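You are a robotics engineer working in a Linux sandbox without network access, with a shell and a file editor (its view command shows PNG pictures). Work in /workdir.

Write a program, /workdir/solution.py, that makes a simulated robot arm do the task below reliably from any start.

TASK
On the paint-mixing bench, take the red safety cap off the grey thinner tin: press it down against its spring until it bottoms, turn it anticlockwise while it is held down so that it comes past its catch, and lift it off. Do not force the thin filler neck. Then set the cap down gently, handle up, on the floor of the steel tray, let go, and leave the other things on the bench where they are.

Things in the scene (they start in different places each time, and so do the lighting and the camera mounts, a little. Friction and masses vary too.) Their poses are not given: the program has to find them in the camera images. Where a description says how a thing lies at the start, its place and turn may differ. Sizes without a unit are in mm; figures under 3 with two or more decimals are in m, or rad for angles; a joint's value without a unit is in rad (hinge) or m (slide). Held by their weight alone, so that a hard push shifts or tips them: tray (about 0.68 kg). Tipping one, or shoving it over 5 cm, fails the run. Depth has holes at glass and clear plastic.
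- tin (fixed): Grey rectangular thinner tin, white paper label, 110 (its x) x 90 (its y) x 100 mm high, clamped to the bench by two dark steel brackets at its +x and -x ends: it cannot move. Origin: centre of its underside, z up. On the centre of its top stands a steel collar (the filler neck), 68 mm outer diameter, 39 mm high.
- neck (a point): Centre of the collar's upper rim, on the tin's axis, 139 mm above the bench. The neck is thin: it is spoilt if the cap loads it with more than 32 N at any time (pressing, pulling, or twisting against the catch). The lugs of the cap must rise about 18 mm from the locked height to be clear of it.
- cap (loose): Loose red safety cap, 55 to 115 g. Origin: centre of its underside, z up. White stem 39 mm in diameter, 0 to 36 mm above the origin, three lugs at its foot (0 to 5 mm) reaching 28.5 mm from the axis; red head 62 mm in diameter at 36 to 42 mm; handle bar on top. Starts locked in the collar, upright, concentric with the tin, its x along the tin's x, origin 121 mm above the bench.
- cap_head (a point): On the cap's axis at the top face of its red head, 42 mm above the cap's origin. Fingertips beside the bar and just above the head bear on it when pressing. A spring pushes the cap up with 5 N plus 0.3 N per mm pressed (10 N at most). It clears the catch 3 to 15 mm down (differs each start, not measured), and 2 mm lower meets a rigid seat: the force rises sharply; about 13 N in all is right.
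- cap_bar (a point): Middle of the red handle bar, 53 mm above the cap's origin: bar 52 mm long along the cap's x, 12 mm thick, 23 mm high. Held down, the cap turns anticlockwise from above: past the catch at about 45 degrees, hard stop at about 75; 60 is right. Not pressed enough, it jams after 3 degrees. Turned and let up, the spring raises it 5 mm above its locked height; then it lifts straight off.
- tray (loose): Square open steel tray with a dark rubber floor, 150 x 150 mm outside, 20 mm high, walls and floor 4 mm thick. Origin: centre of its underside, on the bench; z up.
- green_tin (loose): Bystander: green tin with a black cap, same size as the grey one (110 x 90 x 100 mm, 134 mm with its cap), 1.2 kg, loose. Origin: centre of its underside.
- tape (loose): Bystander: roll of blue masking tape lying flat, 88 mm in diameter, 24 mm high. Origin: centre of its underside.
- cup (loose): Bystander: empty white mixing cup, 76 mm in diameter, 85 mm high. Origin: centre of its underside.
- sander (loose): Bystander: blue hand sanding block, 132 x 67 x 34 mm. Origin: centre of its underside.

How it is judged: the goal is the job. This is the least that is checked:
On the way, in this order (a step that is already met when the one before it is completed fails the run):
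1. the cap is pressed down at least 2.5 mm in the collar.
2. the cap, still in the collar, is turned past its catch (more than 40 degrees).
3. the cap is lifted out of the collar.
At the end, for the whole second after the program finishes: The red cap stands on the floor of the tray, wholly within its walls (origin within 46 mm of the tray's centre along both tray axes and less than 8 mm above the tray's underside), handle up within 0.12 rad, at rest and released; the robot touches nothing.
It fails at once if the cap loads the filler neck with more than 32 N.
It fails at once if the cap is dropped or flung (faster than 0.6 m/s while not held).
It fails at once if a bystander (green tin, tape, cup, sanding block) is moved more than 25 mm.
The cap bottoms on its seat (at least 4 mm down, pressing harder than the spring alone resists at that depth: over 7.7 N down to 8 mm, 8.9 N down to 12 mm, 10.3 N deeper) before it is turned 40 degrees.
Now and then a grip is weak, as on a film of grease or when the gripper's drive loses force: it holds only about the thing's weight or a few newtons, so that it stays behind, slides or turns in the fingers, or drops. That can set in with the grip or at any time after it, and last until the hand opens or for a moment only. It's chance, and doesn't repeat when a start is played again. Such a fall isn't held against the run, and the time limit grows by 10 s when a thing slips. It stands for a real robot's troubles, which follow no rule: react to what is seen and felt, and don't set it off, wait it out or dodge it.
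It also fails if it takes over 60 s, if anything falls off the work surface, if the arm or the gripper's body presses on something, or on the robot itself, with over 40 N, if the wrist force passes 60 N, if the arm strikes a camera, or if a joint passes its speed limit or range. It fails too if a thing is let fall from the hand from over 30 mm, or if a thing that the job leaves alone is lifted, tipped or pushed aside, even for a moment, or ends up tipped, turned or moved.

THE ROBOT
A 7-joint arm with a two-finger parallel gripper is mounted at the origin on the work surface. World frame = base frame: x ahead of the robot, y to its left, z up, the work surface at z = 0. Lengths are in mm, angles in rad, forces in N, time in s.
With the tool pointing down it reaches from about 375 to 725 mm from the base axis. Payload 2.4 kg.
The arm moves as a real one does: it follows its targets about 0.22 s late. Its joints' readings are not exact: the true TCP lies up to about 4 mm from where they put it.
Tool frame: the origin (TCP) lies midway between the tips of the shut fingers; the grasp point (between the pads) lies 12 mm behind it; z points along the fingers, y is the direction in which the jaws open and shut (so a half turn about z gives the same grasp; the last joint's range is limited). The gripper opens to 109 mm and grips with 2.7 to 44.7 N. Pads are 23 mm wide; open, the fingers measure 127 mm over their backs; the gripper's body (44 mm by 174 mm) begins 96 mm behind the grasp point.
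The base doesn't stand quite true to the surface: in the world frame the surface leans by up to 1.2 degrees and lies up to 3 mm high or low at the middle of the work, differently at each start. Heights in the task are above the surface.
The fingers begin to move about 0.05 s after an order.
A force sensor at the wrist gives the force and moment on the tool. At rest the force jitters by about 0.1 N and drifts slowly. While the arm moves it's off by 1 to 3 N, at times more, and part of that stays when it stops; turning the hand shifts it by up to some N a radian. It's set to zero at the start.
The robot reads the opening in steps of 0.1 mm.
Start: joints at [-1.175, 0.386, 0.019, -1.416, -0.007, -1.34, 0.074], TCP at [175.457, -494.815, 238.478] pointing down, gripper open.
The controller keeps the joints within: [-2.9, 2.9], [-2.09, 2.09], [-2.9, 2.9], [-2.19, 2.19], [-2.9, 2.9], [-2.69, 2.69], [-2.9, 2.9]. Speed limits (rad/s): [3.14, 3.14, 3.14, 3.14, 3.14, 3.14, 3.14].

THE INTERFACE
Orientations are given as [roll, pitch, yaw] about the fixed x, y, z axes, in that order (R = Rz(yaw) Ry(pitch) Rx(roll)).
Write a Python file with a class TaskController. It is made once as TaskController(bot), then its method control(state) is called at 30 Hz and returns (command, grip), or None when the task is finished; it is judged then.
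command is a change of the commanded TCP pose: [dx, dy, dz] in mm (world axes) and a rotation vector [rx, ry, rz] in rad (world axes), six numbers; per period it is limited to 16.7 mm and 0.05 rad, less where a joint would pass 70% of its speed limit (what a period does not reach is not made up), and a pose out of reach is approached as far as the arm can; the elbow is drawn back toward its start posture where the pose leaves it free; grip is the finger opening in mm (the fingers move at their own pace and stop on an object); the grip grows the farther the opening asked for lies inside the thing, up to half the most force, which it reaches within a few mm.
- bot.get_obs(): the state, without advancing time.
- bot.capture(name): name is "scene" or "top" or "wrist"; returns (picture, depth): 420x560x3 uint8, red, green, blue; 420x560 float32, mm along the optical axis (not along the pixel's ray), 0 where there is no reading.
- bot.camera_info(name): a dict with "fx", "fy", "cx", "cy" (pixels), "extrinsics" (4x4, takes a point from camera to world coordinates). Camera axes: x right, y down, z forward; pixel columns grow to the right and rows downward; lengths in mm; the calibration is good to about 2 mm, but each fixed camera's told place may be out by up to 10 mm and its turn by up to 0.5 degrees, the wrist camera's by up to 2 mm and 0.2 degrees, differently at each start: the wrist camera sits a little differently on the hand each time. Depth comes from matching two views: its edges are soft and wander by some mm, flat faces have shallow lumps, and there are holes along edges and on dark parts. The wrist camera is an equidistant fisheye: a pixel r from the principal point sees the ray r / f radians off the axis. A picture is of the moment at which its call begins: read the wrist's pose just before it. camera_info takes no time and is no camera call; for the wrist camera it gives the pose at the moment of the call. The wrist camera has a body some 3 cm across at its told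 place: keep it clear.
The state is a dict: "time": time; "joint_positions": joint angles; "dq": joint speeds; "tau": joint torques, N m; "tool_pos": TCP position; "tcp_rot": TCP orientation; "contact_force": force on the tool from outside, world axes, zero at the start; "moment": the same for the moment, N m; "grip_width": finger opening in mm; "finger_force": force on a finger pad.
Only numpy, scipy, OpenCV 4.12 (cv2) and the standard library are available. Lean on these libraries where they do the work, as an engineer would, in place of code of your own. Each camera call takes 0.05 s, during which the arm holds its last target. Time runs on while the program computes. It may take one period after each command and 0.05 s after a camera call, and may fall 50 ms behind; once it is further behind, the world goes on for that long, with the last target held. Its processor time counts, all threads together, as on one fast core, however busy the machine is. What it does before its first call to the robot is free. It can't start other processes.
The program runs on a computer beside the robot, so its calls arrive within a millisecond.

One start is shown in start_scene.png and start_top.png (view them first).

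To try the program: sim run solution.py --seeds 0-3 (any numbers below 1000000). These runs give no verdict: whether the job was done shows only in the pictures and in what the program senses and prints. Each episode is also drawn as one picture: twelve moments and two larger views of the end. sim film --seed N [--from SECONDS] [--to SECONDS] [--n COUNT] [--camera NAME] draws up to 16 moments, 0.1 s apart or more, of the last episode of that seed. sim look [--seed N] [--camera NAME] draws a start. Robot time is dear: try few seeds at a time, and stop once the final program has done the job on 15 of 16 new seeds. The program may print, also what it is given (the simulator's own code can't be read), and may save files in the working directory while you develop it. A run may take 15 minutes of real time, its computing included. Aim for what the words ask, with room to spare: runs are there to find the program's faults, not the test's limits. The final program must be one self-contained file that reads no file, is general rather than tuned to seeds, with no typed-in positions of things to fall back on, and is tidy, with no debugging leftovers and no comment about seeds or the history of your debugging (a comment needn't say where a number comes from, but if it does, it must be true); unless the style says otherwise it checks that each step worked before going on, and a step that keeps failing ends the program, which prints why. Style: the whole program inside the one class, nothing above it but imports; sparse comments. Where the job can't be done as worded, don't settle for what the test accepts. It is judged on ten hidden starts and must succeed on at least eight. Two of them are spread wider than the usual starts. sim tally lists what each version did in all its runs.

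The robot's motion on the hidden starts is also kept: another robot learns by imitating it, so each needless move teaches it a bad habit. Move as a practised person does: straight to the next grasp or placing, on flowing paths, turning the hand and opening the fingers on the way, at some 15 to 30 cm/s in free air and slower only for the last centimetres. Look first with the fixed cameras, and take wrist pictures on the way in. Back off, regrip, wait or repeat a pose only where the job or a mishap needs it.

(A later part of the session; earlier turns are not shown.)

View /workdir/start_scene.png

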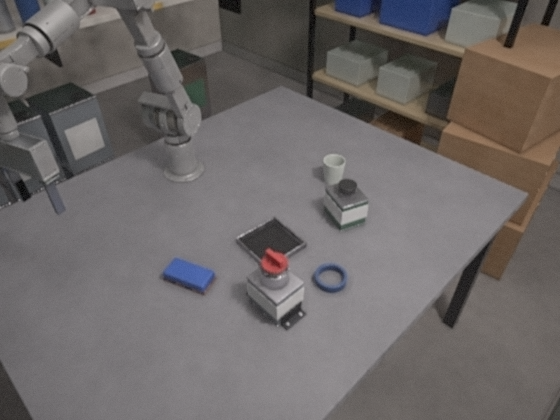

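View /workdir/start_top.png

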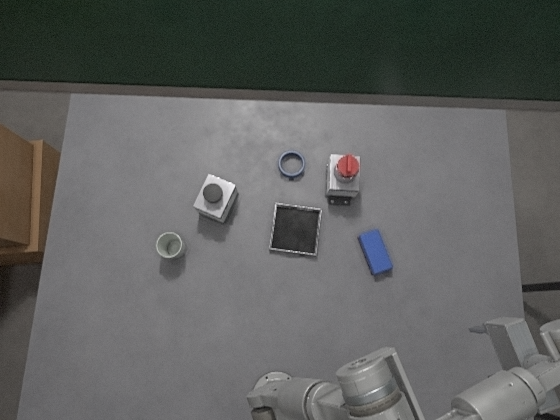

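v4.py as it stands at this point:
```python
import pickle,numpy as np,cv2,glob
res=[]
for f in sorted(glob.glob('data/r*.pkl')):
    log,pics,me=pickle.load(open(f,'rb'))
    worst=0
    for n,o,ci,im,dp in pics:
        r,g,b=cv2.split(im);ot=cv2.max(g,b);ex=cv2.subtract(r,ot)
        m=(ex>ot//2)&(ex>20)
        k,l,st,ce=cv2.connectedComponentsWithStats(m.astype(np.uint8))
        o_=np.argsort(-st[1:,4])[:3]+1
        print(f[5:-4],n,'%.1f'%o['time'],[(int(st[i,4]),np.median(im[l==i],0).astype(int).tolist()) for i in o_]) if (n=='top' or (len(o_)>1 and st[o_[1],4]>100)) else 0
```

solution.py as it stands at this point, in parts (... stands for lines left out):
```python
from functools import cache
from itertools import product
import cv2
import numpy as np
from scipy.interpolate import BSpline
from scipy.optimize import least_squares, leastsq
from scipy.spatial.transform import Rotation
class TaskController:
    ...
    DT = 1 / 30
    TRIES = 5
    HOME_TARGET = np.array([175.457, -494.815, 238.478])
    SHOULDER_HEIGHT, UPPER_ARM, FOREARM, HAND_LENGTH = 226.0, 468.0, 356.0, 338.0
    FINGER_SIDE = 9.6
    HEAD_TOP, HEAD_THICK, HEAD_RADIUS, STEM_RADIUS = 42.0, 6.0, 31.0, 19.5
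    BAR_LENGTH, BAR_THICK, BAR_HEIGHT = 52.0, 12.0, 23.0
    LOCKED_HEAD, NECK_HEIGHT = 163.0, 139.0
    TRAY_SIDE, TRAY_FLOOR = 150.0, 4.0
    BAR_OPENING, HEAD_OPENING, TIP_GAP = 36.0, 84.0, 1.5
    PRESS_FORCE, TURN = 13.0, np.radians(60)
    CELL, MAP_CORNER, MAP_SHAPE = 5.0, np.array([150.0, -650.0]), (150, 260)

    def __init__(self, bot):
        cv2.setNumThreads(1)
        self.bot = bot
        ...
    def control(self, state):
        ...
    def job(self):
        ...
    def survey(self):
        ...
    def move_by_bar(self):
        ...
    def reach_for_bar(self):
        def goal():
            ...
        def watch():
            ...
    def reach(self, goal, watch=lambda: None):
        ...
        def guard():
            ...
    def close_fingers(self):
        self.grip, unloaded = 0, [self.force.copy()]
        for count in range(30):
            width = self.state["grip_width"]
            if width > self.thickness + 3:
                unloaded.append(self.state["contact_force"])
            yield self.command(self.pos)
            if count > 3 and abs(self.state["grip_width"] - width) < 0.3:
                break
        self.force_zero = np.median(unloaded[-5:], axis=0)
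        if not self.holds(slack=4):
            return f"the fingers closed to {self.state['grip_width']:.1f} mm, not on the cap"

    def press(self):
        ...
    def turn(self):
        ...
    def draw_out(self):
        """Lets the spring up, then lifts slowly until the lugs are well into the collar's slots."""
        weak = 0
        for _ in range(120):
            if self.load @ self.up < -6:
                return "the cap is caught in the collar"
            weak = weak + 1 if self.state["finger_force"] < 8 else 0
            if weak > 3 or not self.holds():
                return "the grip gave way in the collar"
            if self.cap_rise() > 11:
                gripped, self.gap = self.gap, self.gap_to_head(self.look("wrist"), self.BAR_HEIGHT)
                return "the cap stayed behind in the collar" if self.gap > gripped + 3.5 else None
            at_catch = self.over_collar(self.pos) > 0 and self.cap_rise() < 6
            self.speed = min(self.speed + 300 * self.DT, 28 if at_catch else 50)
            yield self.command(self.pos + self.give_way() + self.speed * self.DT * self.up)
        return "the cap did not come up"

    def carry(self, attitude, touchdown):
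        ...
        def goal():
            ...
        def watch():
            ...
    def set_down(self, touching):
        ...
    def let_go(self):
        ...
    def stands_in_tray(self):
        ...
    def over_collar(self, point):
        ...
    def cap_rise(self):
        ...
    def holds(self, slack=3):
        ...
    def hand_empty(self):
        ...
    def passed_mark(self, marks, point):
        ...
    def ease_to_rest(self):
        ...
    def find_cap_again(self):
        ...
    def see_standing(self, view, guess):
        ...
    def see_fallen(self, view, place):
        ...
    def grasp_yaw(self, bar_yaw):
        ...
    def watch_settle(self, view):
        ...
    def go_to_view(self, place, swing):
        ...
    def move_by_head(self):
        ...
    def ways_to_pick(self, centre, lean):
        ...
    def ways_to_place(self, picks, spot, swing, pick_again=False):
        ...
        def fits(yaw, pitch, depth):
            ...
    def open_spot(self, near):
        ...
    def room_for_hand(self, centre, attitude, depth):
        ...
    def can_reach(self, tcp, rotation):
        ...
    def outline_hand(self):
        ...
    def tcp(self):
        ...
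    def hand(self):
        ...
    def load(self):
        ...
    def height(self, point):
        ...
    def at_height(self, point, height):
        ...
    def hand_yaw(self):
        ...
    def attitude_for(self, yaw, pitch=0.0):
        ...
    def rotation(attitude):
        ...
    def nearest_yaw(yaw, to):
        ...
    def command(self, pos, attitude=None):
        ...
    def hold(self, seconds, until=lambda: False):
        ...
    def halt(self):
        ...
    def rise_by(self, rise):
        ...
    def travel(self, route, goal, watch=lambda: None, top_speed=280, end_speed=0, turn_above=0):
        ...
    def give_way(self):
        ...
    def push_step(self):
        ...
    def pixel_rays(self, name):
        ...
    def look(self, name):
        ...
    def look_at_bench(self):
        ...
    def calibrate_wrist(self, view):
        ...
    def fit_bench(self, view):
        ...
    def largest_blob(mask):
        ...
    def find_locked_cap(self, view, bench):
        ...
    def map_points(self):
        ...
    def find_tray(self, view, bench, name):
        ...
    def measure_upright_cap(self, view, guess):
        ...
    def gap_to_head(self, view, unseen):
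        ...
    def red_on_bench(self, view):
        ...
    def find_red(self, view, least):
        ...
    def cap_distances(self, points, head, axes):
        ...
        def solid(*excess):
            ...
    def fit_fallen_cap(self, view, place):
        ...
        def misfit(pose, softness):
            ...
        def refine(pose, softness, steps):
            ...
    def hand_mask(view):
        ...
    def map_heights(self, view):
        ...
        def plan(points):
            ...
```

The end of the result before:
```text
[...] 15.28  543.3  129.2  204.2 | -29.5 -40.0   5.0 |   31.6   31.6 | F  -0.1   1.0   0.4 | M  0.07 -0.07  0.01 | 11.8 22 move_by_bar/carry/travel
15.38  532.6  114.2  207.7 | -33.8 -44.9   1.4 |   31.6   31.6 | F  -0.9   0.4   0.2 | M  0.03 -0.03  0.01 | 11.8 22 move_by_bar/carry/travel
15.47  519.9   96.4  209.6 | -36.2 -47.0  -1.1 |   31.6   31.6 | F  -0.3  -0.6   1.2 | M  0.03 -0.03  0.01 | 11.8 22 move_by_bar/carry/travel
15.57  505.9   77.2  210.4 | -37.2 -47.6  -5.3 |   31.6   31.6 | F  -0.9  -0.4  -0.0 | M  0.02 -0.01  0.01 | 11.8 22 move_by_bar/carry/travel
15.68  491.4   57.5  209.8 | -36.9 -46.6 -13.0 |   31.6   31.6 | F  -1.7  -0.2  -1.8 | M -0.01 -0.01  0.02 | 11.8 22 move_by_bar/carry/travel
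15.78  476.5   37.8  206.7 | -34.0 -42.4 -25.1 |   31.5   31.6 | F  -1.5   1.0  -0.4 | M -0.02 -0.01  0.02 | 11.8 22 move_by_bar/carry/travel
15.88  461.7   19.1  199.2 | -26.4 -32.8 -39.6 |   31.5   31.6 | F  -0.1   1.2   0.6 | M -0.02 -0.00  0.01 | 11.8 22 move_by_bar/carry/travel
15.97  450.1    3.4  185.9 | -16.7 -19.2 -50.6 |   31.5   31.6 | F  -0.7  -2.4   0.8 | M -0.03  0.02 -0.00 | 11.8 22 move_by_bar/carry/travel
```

```bash
cd /workdir; cat > weak.py <<'E'
import pickle,numpy as np,glob,sys
for f in sorted(glob.glob('data/r*.pkl')):
    if len(sys.argv)>1 and f[5:-4]<sys.argv[1]: continue
    log,pics,me=pickle.load(open(f,'rb'))
    ev=[(round(s['time'],2),round(s['finger_force'],1),w.split('/',1)[-1]) for s,p,R,g,w in log if g==0 and s['finger_force']<14 and (11<s['grip_width']<12.6 or 60<s['grip_width']<62) and 'close' not in w]
    if ev: print(f,len(ev),ev[:2],ev[-1])
E
python3 weak.py
python3 - <<'E'
s=open('/workdir/solution.py').read()
def rep(a,b,n=1):
    global s
    assert s.count(a)==n,(s.count(a),a)
    s=s.replace(a,b)
rep('''            if weak > 3 or not self.holds():''','''            if (weak > 2 and self.cap_rise() > 0) or not self.holds():''')
rep('''        self.force_zero = np.median(unloaded[-5:], axis=0)
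''','''        # The sensor is zeroed here, unless the fingertips were already bearing on the head.
        zero = np.median(unloaded[-5:], axis=0)
        if (zero - self.force_zero) @ self.up < 3:
            self.force_zero = zero
''')
rep('36.0, 84.0, 1.5','36.0, 84.0, 1.2')
open('/workdir/solution.py','w').write(s)
E
cat solution.py
```

```text
data/r18011534.pkl 1 [(9.7, 0.0, 'carry/travel')] (9.7, 0.0, 'carry/travel')
data/r18697629.pkl 1 [(9.25, 8.5, 'carry/travel')] (9.25, 8.5, 'carry/travel')
data/r18820989.pkl 19 [(4.56, 12.5, 'press'), (4.59, 9.0, 'press')] (5.99, 9.5, 'turn')
data/r19258217.pkl 3 [(3.77, 7.1, 'press'), (3.8, 2.6, 'press')] (3.83, 1.9, 'press')
data/r19288862.pkl 4 [(12.25, 13.2, 'carry/travel'), (12.28, 12.9, 'carry/travel')] (12.35, 12.8, 'carry/travel')
data/r19322860.pkl 27 [(7.62, 8.9, 'draw_out'), (7.66, 6.1, 'draw_out')] (13.61, 1.5, 'halt')
from functools import cache
from itertools import product

import cv2
import numpy as np
from scipy.interpolate import BSpline
from scipy.optimize import least_squares, leastsq
from scipy.spatial.transform import Rotation


class TaskController:
    """Presses, turns and lifts off the safety cap, then stands it in the tray.

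    Units are mm, rad, N and s. A hand attitude is [tilt about x, tilt about y, yaw], zero pointing down.
    The steps are generators that yield one command per period and return what went wrong, if anything.
    """

    DT = 1 / 30
    TRIES = 5
    HOME_TARGET = np.array([175.457, -494.815, 238.478])
    SHOULDER_HEIGHT, UPPER_ARM, FOREARM, HAND_LENGTH = 226.0, 468.0, 356.0, 338.0
    FINGER_SIDE = 9.6
    HEAD_TOP, HEAD_THICK, HEAD_RADIUS, STEM_RADIUS = 42.0, 6.0, 31.0, 19.5
    BAR_LENGTH, BAR_THICK, BAR_HEIGHT = 52.0, 12.0, 23.0
    LOCKED_HEAD, NECK_HEIGHT = 163.0, 139.0
    TRAY_SIDE, TRAY_FLOOR = 150.0, 4.0
    BAR_OPENING, HEAD_OPENING, TIP_GAP = 36.0, 84.0, 1.2
    PRESS_FORCE, TURN = 13.0, np.radians(60)
    CELL, MAP_CORNER, MAP_SHAPE = 5.0, np.array([150.0, -650.0]), (150, 260)

    def __init__(self, bot):
        cv2.setNumThreads(1)
        self.bot = bot
        self.state = bot.get_obs()
        # The arm rests a few mm off the target that the commands add to.
        self.pos = self.tcp + np.clip(self.HOME_TARGET - self.tcp, -5, 5)
        self.rot = self.hand
        self.attitude = np.array([0, 0, self.state["tcp_rot"][2]])
        self.grip = self.state["grip_width"]
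        self.speed, self.period = 0.0, self.DT
        self.force, self.force_zero = np.zeros(3), np.zeros(3)
        self.mount_error = np.zeros(3)
        self.locked_head = self.locked_yaw = None
        self.thickness, self.gap = self.BAR_THICK, self.TIP_GAP
        self.hand_outline = self.outline_hand()
        self.rays = {name: self.pixel_rays(name) for name in ("top", "scene", "wrist")}
        self.steps = self.job()

    def control(self, state):
        self.period = np.clip(state["time"] - self.state["time"], self.DT, 1.6 * self.DT)
        self.state = state
        self.force += 0.6 * (state["contact_force"] - self.force)
        try:
            return next(self.steps, None)
        except RuntimeError as reason:
            print("Stopped:", reason)
            return None

    # The job

    def job(self):
        self.survey()
        for _ in range(self.TRIES):
            trouble = yield from (self.move_by_bar() if self.axis @ self.up > 0.95 else self.move_by_head())
            if trouble:
                print(f"{self.state['time']:.1f} s: {trouble}")
                yield from self.halt()
                yield from self.ease_to_rest()
                yield from self.let_go()
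            yield from self.find_cap_again()
            if self.stands_in_tray():
                if trouble:
                    yield from self.rise_by(self.height(self.head) + 55 - self.height(self.pos))
                print("Done: the cap stands in the tray.")
                return
        raise RuntimeError(f"the cap is not standing in the tray after {self.TRIES} tries")

    def survey(self):
        cap = tray = self.overview = None
        for name in ("top", "scene"):
            view = self.look(name)
            bench = self.fit_bench(view)
            if bench is None:
                continue
            if self.overview is None:
                self.up, self.bench_offset = bench
                self.overview = view["points"][view["valid"]]
                self.overview[:, 2] = self.height(self.overview)
            cap = cap or self.find_locked_cap(view, bench)
            tray = self.find_tray(view, bench, name) if tray is None else tray
            if cap and tray is not None:
                break
        else:
            raise RuntimeError("the fixed cameras do not show the " + ("tray" if cap else "cap"))
        self.calibrate_wrist(self.look("wrist"))
        self.head = self.surveyed_head = cap[0]
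        self.axis, self.tray = self.up, tray
        self.yaw = self.nearest_yaw(cap[1], np.arctan2(self.head[1], self.head[0]) - self.TURN / 2)

    def move_by_bar(self):
        self.grip, self.thickness = self.BAR_OPENING, self.BAR_THICK
        trouble = yield from self.reach_for_bar()
        if trouble:
            return trouble
        if self.locked_head is None:
            self.locked_head, self.locked_yaw = self.head, self.yaw
            # Both cameras have now seen the cap, which shows the fixed camera's error.
            error = (self.surveyed_head - self.head) * [1, 1, 0]
            self.tray, self.overview = self.tray - error, self.overview - error
        trouble = yield from self.close_fingers()
        self.gap = max((self.tcp - self.head) @ self.up, 0)
        if not trouble and self.over_collar(self.head) < 2.5:
            trouble = (yield from self.press()) or (yield from self.turn())
        if not trouble and self.over_collar(self.head) < 16:
            trouble = yield from self.draw_out()
        azimuth = np.arctan2(self.tray[1], self.tray[0])
        attitude = self.attitude_for(np.clip(self.attitude[2], azimuth - 2.1, azimuth + 2.1))
        return trouble or (yield from self.carry(
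            attitude, lambda: self.at_height(self.tray, self.TRAY_FLOOR + self.HEAD_TOP + self.gap)))

    def reach_for_bar(self):
        def goal():
            return self.head + self.TIP_GAP * self.up, self.attitude_for(self.yaw)

        def watch():
            if self.passed_mark(marks, self.head):
                view = self.look_at_bench()
                seen = self.measure_upright_cap(view, self.head)
                if seen:
                    yaws.append(self.nearest_yaw(seen[1], self.yaw))
                    self.head, self.yaw = seen[0], np.mean(yaws[-3:])
            if not marks and not yaws:
                return "the wrist camera does not show the cap"

        marks = [mark for mark in (260, 180, 125, 80) if mark < np.linalg.norm(self.tcp - self.head)]
        yaws = [self.yaw] if self.head is not self.surveyed_head else []
        return (yield from self.reach(goal, watch))

    def reach(self, goal, watch=lambda: None):
        """Brings the open hand down on the goal from above."""
        def guard():
            if np.linalg.norm(self.tcp - end) > 60:
                self.force_zero += 0.1 * self.load
            elif self.load @ self.up > 8:
                return "the fingers met something beside the cap"
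            return watch()

        end = goal()[0]
        above = (self.pos - end) @ self.up
        self.force_zero = self.force.copy()
        if np.linalg.norm(end + above * self.up - self.pos) < 12 and above > -10:
            route = [self.pos, end + 0.6 * above * self.up, end]
        else:
            top = max(self.height(self.pos) + 20, self.NECK_HEIGHT + 45, self.height(end) + 95)
            middle = self.at_height((self.pos + end) / 2, top)
            middle[:2] *= max(1, 440 / np.hypot(*middle[:2]))
            route = [self.pos, middle, self.at_height(end, top), end + 25 * self.up, end]
            if self.height(self.pos) < self.LOCKED_HEAD + 45:
                route.insert(1, self.at_height(self.pos, top))
        trouble = yield from self.travel(route, goal, guard, end_speed=25, turn_above=max(self.height(end) + 70, 165))
        if trouble:
            yield from self.halt()
            yield from self.rise_by(20)
        yield from self.hold(0.4, until=lambda: np.linalg.norm(self.tcp - self.pos) < 5)
        return trouble

    def close_fingers(self):
        self.grip, unloaded = 0, [self.force.copy()]
        for count in range(30):
            width = self.state["grip_width"]
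            if width > self.thickness + 3:
                unloaded.append(self.state["contact_force"])
            yield self.command(self.pos)
            if count > 3 and abs(self.state["grip_width"] - width) < 0.3:
                break
        # The sensor is zeroed here, unless the fingertips were already bearing on the head.
        zero = np.median(unloaded[-5:], axis=0)
        if (zero - self.force_zero) @ self.up < 3:
            self.force_zero = zero
        if not self.holds(slack=4):
            return f"the fingers closed to {self.state['grip_width']:.1f} mm, not on the cap"

    def press(self):
        self.push_error, depths = 0.0, []
        for _ in range(150):
            yield self.command(self.pos + self.give_way() + self.push_step())
            depths.append(-self.cap_rise())
            stalled = len(depths) > 3 and depths[-1] - depths[-4] < 0.2
            if depths[-1] > 3 and stalled and self.load @ self.up > self.PRESS_FORCE - 1:
                return None
            if depths[-1] > 26 or np.linalg.norm(self.load) > 24:
                break
        return "the cap did not bottom on its seat"

    def turn(self):
        seat, start, end = self.cap_rise(), self.attitude[2], self.locked_yaw + self.TURN
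        torque_zero, rate = self.state["moment"] @ self.up, 0.0
        for _ in range(150):
            if abs(self.state["moment"] @ self.up - torque_zero) > 0.35 or np.linalg.norm(self.load) > 26:
                return "the cap jammed while being turned"
            if not self.holds():
                return "the cap slipped while being turned"
            if abs(end - self.hand_yaw()) < np.radians(3.5):
                return None
            left = end - self.attitude[2]
            fastest = 0.45 if abs(self.hand_yaw() - start) < np.radians(4) else 1.0
            rate = min(rate + 3 * self.DT, fastest, np.sqrt(6 * abs(left)))
            unseated = max(self.cap_rise() - seat - 0.6, 0)
            step = self.give_way() + self.push_step() - 6 * unseated * self.DT * self.up
            yield self.command(self.pos + step, self.attitude + [0, 0, np.clip(left, -rate * self.DT, rate * self.DT)])
        return "the cap did not come round"

    def draw_out(self):
        """Lets the spring up, then lifts slowly until the lugs are well into the collar's slots."""
        weak = 0
        for _ in range(120):
            if self.load @ self.up < -6:
                return "the cap is caught in the collar"
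            weak = weak + 1 if self.state["finger_force"] < 8 else 0
            if (weak > 2 and self.cap_rise() > 0) or not self.holds():
                return "the grip gave way in the collar"
            if self.cap_rise() > 11:
                gripped, self.gap = self.gap, self.gap_to_head(self.look("wrist"), self.BAR_HEIGHT)
                return "the cap stayed behind in the collar" if self.gap > gripped + 3.5 else None
            at_catch = self.over_collar(self.pos) > 0 and self.cap_rise() < 6
            self.speed = min(self.speed + 300 * self.DT, 28 if at_catch else 50)
            yield self.command(self.pos + self.give_way() + self.speed * self.DT * self.up)
        return "the cap did not come up"

    def carry(self, attitude, touchdown):
        """Carries the cap to where the TCP at touchdown() puts it on the surface, and sets it down."""
        def goal():
            return touchdown() + 3 * self.up, attitude

        def watch():
            if self.hand_empty():
                return "the cap slipped out of the fingers"
            if self.passed_mark(marks, goal()[0]):
                view = self.look_at_bench()
                if self.thickness == self.BAR_THICK:
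                    self.gap = self.gap_to_head(view, self.gap)
            if np.linalg.norm(self.tcp - goal()[0]) < 40 and self.load @ self.up > 6:
                return "touching"
            self.force_zero += 0.1 * self.load

        marks, end, start = [130, 60], goal()[0], self.height(self.pos)
        top = max(self.NECK_HEIGHT + self.HEAD_TOP + 30, start + 20)
        if np.linalg.norm((end - self.pos)[:2]) < 110 and start < 90 and self.thickness == self.BAR_THICK:
            top = start + 50
        route = [self.pos, self.at_height(self.pos, top - 12), self.at_height(self.pos, top),
                 self.at_height(end, top), end + 15 * self.up, end]
        outcome = yield from self.travel(route, goal, watch, top_speed=250, end_speed=10, turn_above=160)
        if outcome not in (None, "touching"):
            return outcome
        return (yield from self.set_down(touching=outcome == "touching"))

    def set_down(self, touching):
        lowest = self.height(self.pos) - 18
        while not touching:
            if self.hand_empty():
                return "the cap slipped out of the fingers"
            if self.height(self.pos) < lowest:
                return "the cap did not touch down"
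            yield self.command(self.pos - 10 * self.DT * self.up)
            touching = self.load @ self.up > 2.5
            if self.load @ self.up < 1:
                self.force_zero += 0.1 * self.load
        yield self.command(self.at_height(self.pos, self.height(self.tcp) + 0.3))
        self.head = self.tcp
        yield from self.let_go()
        yield from self.rise_by(55)

    def let_go(self):
        self.grip = self.BAR_OPENING if self.thickness == self.BAR_THICK else self.HEAD_OPENING
        yield from self.hold(0.8, until=lambda: self.state["grip_width"] > self.grip - 12)

    def stands_in_tray(self):
        off_floor = self.height(self.head) - self.HEAD_TOP - self.TRAY_FLOOR
        return self.axis @ self.up > 0.995 and abs(off_floor) < 4 and np.linalg.norm((self.head - self.tray)[:2]) < 38

    def over_collar(self, point):
        """Height above the locked cap's head, infinite for a point that is off the tin's axis."""
        if self.locked_head is None or np.linalg.norm((point - self.locked_head)[:2]) > 12:
            return np.inf
        return (point - self.locked_head) @ self.up

    def cap_rise(self):
        return self.over_collar(self.tcp) - self.gap

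    def holds(self, slack=3):
        return abs(self.state["grip_width"] - self.thickness) < slack

    def hand_empty(self):
        return self.state["grip_width"] < 0.85 * self.thickness

    def passed_mark(self, marks, point):
        count, distance = len(marks), np.linalg.norm(self.tcp - point)
        marks[:] = [mark for mark in marks if mark < distance]
        return len(marks) < count

    # Mishaps

    def ease_to_rest(self):
        """Lets a cap held in the collar up with its spring, or down onto it, so that it can be let go."""
        if self.grip > 0 or self.cap_rise() > 25 or not self.holds(slack=10):
            return
< truncated lines 313-537 >
...1.7, 1.7, 1]) + 1e-3)
        done, shift = 0.0, np.zeros(3)
        while True:
            trouble = watch()
            if trouble:
                return trouble
            end, wanted = goal()
            left = along[-1] - done
            self.speed = min(self.speed + 600 * self.period, top_speed,
                             np.sqrt(end_speed ** 2 + 600 * left), 12 + end_speed + 6 * left)
            if done < turn_end:
                self.speed = min(self.speed, np.sqrt(turn_speed ** 2 + 800 * max(turn_start - done, 0)))
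            still_to_turn = np.linalg.norm(wanted - attitude)
            if still_to_turn > 0.1:
                self.speed = min(self.speed, 0.9 * max(left - 35, 0) / still_to_turn)
            done = min(done + self.speed * self.period, along[-1])
            shift += np.clip(0.25 * (end - curve[-1] - shift), -3, 3)
            attitude = attitude + np.clip(0.25 * (wanted - attitude), -0.03, 0.03)
            point = np.array([np.interp(done, along, curve[:, i]) for i in range(3)])
            share = np.clip((done - turn_start) / (turn_end - turn_start), 0, 1)
            yield self.command(point + shift, start + (attitude - start) * share ** 2 * (3 - 2 * share))
            if done >= along[-1] and np.linalg.norm(end - self.pos) < 0.5:
                return None

    def give_way(self):
        """A sideways step that takes the side load off the collar."""
        side = self.load - (self.load @ self.up) * self.up
        size = np.linalg.norm(side) + 1e-9
        return side / size * np.clip(0.9 * (size - 0.7), 0, 6) * self.DT

    def push_step(self):
        """A step along the tin's axis that brings the pressing force to its target."""
        error = self.PRESS_FORCE - self.load @ self.up
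        gain = 1.7 if error > 2 else 0.9
        step = np.clip(gain * error, -10, 12) * self.DT + 0.13 * (error - self.push_error)
        self.push_error = error
        return -step * self.up

    # Seeing

    def pixel_rays(self, name):
        info = self.bot.camera_info(name)
        v, u = np.mgrid[:420, :560].astype(np.float32)
        x, y = (u - info["cx"]) / info["fx"], (v - info["cy"]) / info["fy"]
        if name == "wrist":
            angle = np.hypot(x, y) + 1e-9
            x, y = x * np.tan(angle) / angle, y * np.tan(angle) / angle
        return np.dstack([x, y, np.ones_like(x)]).astype(np.float32)

    def look(self, name):
        state = self.bot.get_obs()
        pose = np.array(self.bot.camera_info(name)["extrinsics"], float)
        picture, depth = self.bot.capture(name)
        hand = Rotation.from_euler("xyz", state["tcp_rot"]).as_matrix()
        if name == "wrist":
            pose[:3, 3] -= hand @ self.mount_error
        points = cv2.transform(cv2.multiply(self.rays[name], cv2.merge([depth] * 3)), pose[:3])
        red, green, blue = cv2.split(picture)
        other = cv2.max(green, blue)
        excess = cv2.subtract(red, other)
        is_red = (excess > other // 2) & (excess > 20) & (cv2.absdiff(green, blue) < excess // 3)
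        return dict(picture=picture, valid=depth > 0, points=points, red=is_red,
                    eye=pose[:3, 3], axes=pose[:3, :3], hand=hand, tcp=np.array(state["tool_pos"]))

    def look_at_bench(self):
        view = self.look("wrist")
        self.up, self.bench_offset = self.fit_bench(view) or (self.up, self.bench_offset)
        return view

    def calibrate_wrist(self, view):
        """Where the open fingers seem to be gives the wrist camera's mounting error."""
        points = (view["points"][210:][view["valid"][210:]] - view["tcp"]) @ view["hand"]
        points = points[(points[:, 2] > -45) & (points[:, 2] < -8)]
        errors = []
        for sign in (-1, 1):
            finger = points[sign * points[:, 1] > 0]
            if len(finger) < 100:
                return
            side = finger[abs(finger[:, 0] - np.percentile(finger[:, 0], 75)) < 1.5, 0]
            pad = finger[abs(finger[:, 0]) < 6, 1]
            errors.append([np.median(side) - self.FINGER_SIDE, np.median(pad), 0])
        self.mount_error = np.clip(np.mean(errors, axis=0), -2.5, 2.5)

    def fit_bench(self, view):
        """The bench as (unit normal, offset): a point's height over it is point @ normal - offset."""
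        points = view["points"][::6, ::6][view["valid"][::6, ::6]].astype(float)
        points = points[(abs(points[:, 2]) < 40) & (points[:, 0] > 150) & (np.hypot(points[:, 0], points[:, 1]) < 850)]
        if len(points) < 600:
            return None
        design = np.c_[points[:, :2], np.ones(len(points))]
        keep = np.ones(len(points), bool)
        for band in (12, 6, 3, 2, 2):
            fit = np.linalg.lstsq(design[keep], points[keep, 2], rcond=None)[0]
            keep = abs(design @ fit - points[:, 2]) < band
        normal = np.array([-fit[0], -fit[1], 1])
        return normal / np.linalg.norm(normal), fit[2] / np.linalg.norm(normal)

    @staticmethod
    def largest_blob(mask):
        count, labels, stats, _ = cv2.connectedComponentsWithStats(mask.astype(np.uint8))
        return labels == 1 + stats[1:, cv2.CC_STAT_AREA].argmax() if count > 1 else mask

    def find_locked_cap(self, view, bench):
        """Rough centre of the cap's head, and the yaw of its bar, which lies along the tin."""
        points = view["points"]
        height = points @ bench[0].astype(np.float32) - bench[1]
        near = np.hypot(points[..., 0], points[..., 1]) < 900
        cap = self.largest_blob(view["red"] & view["valid"] & near & (abs(height - self.LOCKED_HEAD) < 45))
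        if cap.sum() < 40:
            return None
        head = points[cap].mean(axis=0).astype(float)
        head += bench[0] * (self.LOCKED_HEAD + bench[1] - head @ bench[0])
        tin = points[view["valid"] & (abs(height - 100) < 12)]
        tin = tin[np.linalg.norm(tin[:, :2] - head[:2], axis=1) < 80]
        if len(tin) < 40:
            return None
        _, (length, width), angle = cv2.minAreaRect(np.ascontiguousarray(tin[:, :2]))
        return head, np.radians(angle + 90 * (width > length))

    def map_points(self):
        return np.indices(self.MAP_SHAPE) * self.CELL + self.MAP_CORNER[:, None, None]

    def find_tray(self, view, bench, name):
        """Matches a low, dark square with a lighter surround in a plan view of the bench."""
        info = self.bot.camera_info(name)
        x, y = self.map_points()
        z = (bench[1] - bench[0][0] * x - bench[0][1] * y) / bench[0][2]
        seen = (np.dstack([x, y, z + 12]) - view["eye"]) @ view["axes"]
        u = (seen[..., 0] / seen[..., 2] * info["fx"] + info["cx"]).astype(np.float32)
        v = (seen[..., 1] / seen[..., 2] * info["fy"] + info["cy"]).astype(np.float32)
        light = cv2.remap(view["picture"], u, v, cv2.INTER_LINEAR, borderMode=cv2.BORDER_REPLICATE).max(axis=2)
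        light = np.minimum(light / np.float32(np.median(light)), 1)
        height = cv2.remap(view["points"], u, v, cv2.INTER_NEAREST)[..., 2] - z
        light[(abs(height) > 30) & (cv2.remap(view["valid"].astype(np.uint8), u, v, cv2.INTER_NEAREST) > 0)] = 1
        a, b = np.mgrid[-24:25, -24:25] * self.CELL
        scores = []
        for yaw in np.radians(np.arange(0, 90, 10)):
            c, s = np.cos(yaw), np.sin(yaw)
            outside = np.maximum(abs(c * a + s * b), abs(c * b - s * a)) - self.TRAY_SIDE / 2
            floor, surround = outside < -6, (outside > -4) & (outside < 12)
            scores.append(cv2.filter2D(light, -1, surround / surround.sum() - floor / floor.sum()))
        score = np.max(scores, axis=0)
        best = np.unravel_index(score.argmax(), score.shape)
        return np.array([x[best], y[best], z[best]]) if score[best] > 0.2 else None

    def measure_upright_cap(self, view, guess):
        """Centre of the head's top face and yaw of the bar, if an upright cap is near the guess."""
        rows, cols = np.nonzero(view["red"] & view["valid"])
        near = np.linalg.norm(view["points"][rows, cols] - guess, axis=1) < 70
        if near.sum() < 600:
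            return None
        rows, cols = rows[near], cols[near]
        box = np.s_[max(rows.min() - 6, 0):rows.max() + 7, max(cols.min() - 6, 0):cols.max() + 7]
        frame = Rotation.from_rotvec(self.attitude_for(0)).as_matrix()
        points, eye = (view["points"][box] - guess) @ frame, (view["eye"] - guess) @ frame
        valid, height, red = view["valid"][box], points[..., 2], self.largest_blob(view["red"][box])
        if (red & valid).sum() < 500:
            return None
        face = red & valid & (abs(height - np.percentile(height[red & valid], 30)) < 2.5)
        level = np.median(height[face])
        bar = red & valid & (abs(height - level - self.BAR_HEIGHT) < 3)
        if face.sum() < 0.4 * (red & valid).sum() or bar.sum() < 80:
            return None
        outline = max(cv2.findContours(red.astype(np.uint8), cv2.RETR_EXTERNAL, cv2.CHAIN_APPROX_NONE)[0], key=len)[:, 0]
        hidden = cv2.dilate((valid & (height > level + 6)).astype(np.uint8), np.ones((9, 9), np.uint8))
        outline = outline[hidden[outline[:, 1], outline[:, 0]] == 0]
        if len(outline) < 60:
            return None
        edge = self.rays["wrist"][box][outline[:, 1], outline[:, 0]] @ view["axes"].T @ frame
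        rims = [eye[:2] + edge[:, :2] / edge[:, 2:] * (z - eye[2]) for z in (level, level - self.HEAD_THICK)]
        circle = least_squares(lambda p: np.minimum(*[np.linalg.norm(rim - p[:2], axis=1) for rim in rims]) - p[2],
                               [*points[face].mean(axis=0)[:2], self.HEAD_RADIUS],
                               loss="cauchy", f_scale=0.6, max_nfev=15).x
        if abs(circle[2] - self.HEAD_RADIUS) > 2.5:
            return None
        along = np.linalg.eigh(np.cov(points[bar][:, :2].T))[1][:, 1]
        return guess + frame @ [*circle[:2], level], np.arctan2(along[1], along[0])

    def gap_to_head(self, view, unseen):
        """How far the head of the cap held by its bar is below the fingertips."""
        x, y, z = ((view["points"][view["red"] & view["valid"]] - view["tcp"]) @ view["hand"]).T
        face = (np.hypot(x, y) < self.HEAD_RADIUS - 3) & (abs(y) > 9) & (z > -5) & (z < 30)
        return np.median(z[face]) if face.sum() > 60 else unseen

    def red_on_bench(self, view):
        points = view["points"]
        near = (np.hypot(points[..., 0], points[..., 1]) < 1000) & (points[..., 0] > 100)
        mask = view["red"] & near & (points[..., 2] > -20) & (points[..., 2] < 240) & view["valid"]
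        return self.largest_blob(cv2.dilate(mask.astype(np.uint8), np.ones((7, 7), np.uint8)) > 0) & mask

    def find_red(self, view, least):
        cap = self.red_on_bench(view)
        return np.median(view["points"][cap], axis=0).astype(float) if cap.sum() >= least else None

    def cap_distances(self, points, head, axes):
        """Signed distances of points from the cap's red parts and from its stem."""
        def solid(*excess):
            return np.linalg.norm(np.maximum(excess, 0), axis=0) + np.minimum(np.max(excess, axis=0), 0)

        x, y, z = ((points - head) @ axes).T
        radius = np.hypot(x, y)
        disc = solid(radius - self.HEAD_RADIUS, z, -z - self.HEAD_THICK)
        bar = solid(abs(x) - self.BAR_LENGTH / 2, abs(y) - self.BAR_THICK / 2, z - self.BAR_HEIGHT, -z)
        return np.minimum(disc, bar), solid(radius - self.STEM_RADIUS, z + self.HEAD_THICK, -z - self.HEAD_TOP)

    def fit_fallen_cap(self, view, place):
        """Centre of the head's top face and the cap's axes, however it lies; None if the view is too poor."""
        def misfit(pose, softness):
            to_red, to_stem = self.cap_distances(points, 30 * pose[:3], cv2.Rodrigues(pose[3:])[0])
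            return softness * np.arctan(np.r_[to_red[:len(red)], to_stem[len(red):]] / softness)

        def refine(pose, softness, steps):
            pose = leastsq(misfit, pose, (softness,), full_output=True, maxfev=7 * steps, factor=0.3, diag=np.ones(6))[0]
            return np.sum(misfit(pose, 2) ** 2), pose

        mask = self.red_on_bench(view)
        ray = (place - view["eye"]) / np.linalg.norm(place - view["eye"])
        if mask.sum() < 500 or ray @ view["axes"][:, 2] < 0.8 or (self.hand_mask(view) & mask).sum() > 0.1 * mask.sum():
            return None
        inner = cv2.erode(mask.astype(np.uint8), np.ones((3, 3), np.uint8)) > 0
        red, others = view["points"][inner if inner.sum() > 200 else mask], view["points"][view["valid"] & ~view["red"]]
        others = others[np.linalg.norm(others - place, axis=1) < 55]
        stem = others[self.height(others) > max(self.height(place) - 25, 12)]
        red, stem = red[::len(red) // 200 + 1], stem[::len(stem) // 80 + 1]
        points = np.vstack([red, stem]) - place
        starts = [np.r_[ray * behind / 30, Rotation.from_euler("ZYZ", [heading, lean, roll]).as_rotvec()]
                  for lean, count, behind in ((0, 1, 0), (0.7, 4, 3), (1.4, 8, 10), (2.35, 6, 8), (np.pi, 1, 6))
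                  for heading in np.arange(count) * 2 * np.pi / count for roll in np.radians([0, 60, 120])]
        rough = sorted((refine(start, 6, 7) for start in starts), key=lambda fit: fit[0])
        best = min((refine(pose, 2, 20) for _, pose in rough[:6]), key=lambda fit: fit[0])[1]
        if np.mean(abs(misfit(best, 2)[:len(red)]) < 1.5) < 0.75:
            return None
        return place + 30 * best[:3], cv2.Rodrigues(best[3:])[0]

    @staticmethod
    def hand_mask(view):
        local = (view["points"] - view["tcp"]) @ view["hand"]
        hand = view["valid"] & ~view["red"] & (local[..., 2] < 0) & (abs(local[..., 0]) < 40) & (abs(local[..., 1]) < 100)
        return cv2.dilate(hand.astype(np.uint8), np.ones((9, 9), np.uint8)) > 0

    def map_heights(self, view):
        """Plan of how high the things on the bench stand, without the cap: the wrist view over the first overview."""
        def plan(points):
            heights = np.full(self.MAP_SHAPE, -np.inf, np.float32)
            cells = np.rint((points[:, :2] - self.MAP_CORNER) / self.CELL).astype(int)
            keep = np.all((cells >= 0) & (cells < self.MAP_SHAPE), axis=1) & (points[:, 2] < self.LOCKED_HEAD + 30)
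            np.maximum.at(heights, tuple(cells[keep].T), np.minimum(points[keep, 2], self.NECK_HEIGHT))
            return heights

        offset = view["points"] - self.head
        along = offset @ self.axis
        cap = (np.sum(offset ** 2, axis=2) - along ** 2 < (self.HEAD_RADIUS + 2) ** 2) & (along < self.BAR_HEIGHT + 2)
        cap &= (along > -self.HEAD_TOP - 2) & (self.height(view["points"]) > 8)
        hidden = (cv2.dilate(cap.astype(np.uint8), np.ones((7, 7), np.uint8)) > 0) | self.hand_mask(view)
        points = view["points"][view["valid"] & ~hidden]
        close = plan(np.c_[points[:, :2], self.height(points)])
        heights = np.maximum(np.where(np.isfinite(close), close, plan(self.overview)), 0)
        return cv2.dilate(heights, np.ones((3, 3), np.uint8))
```

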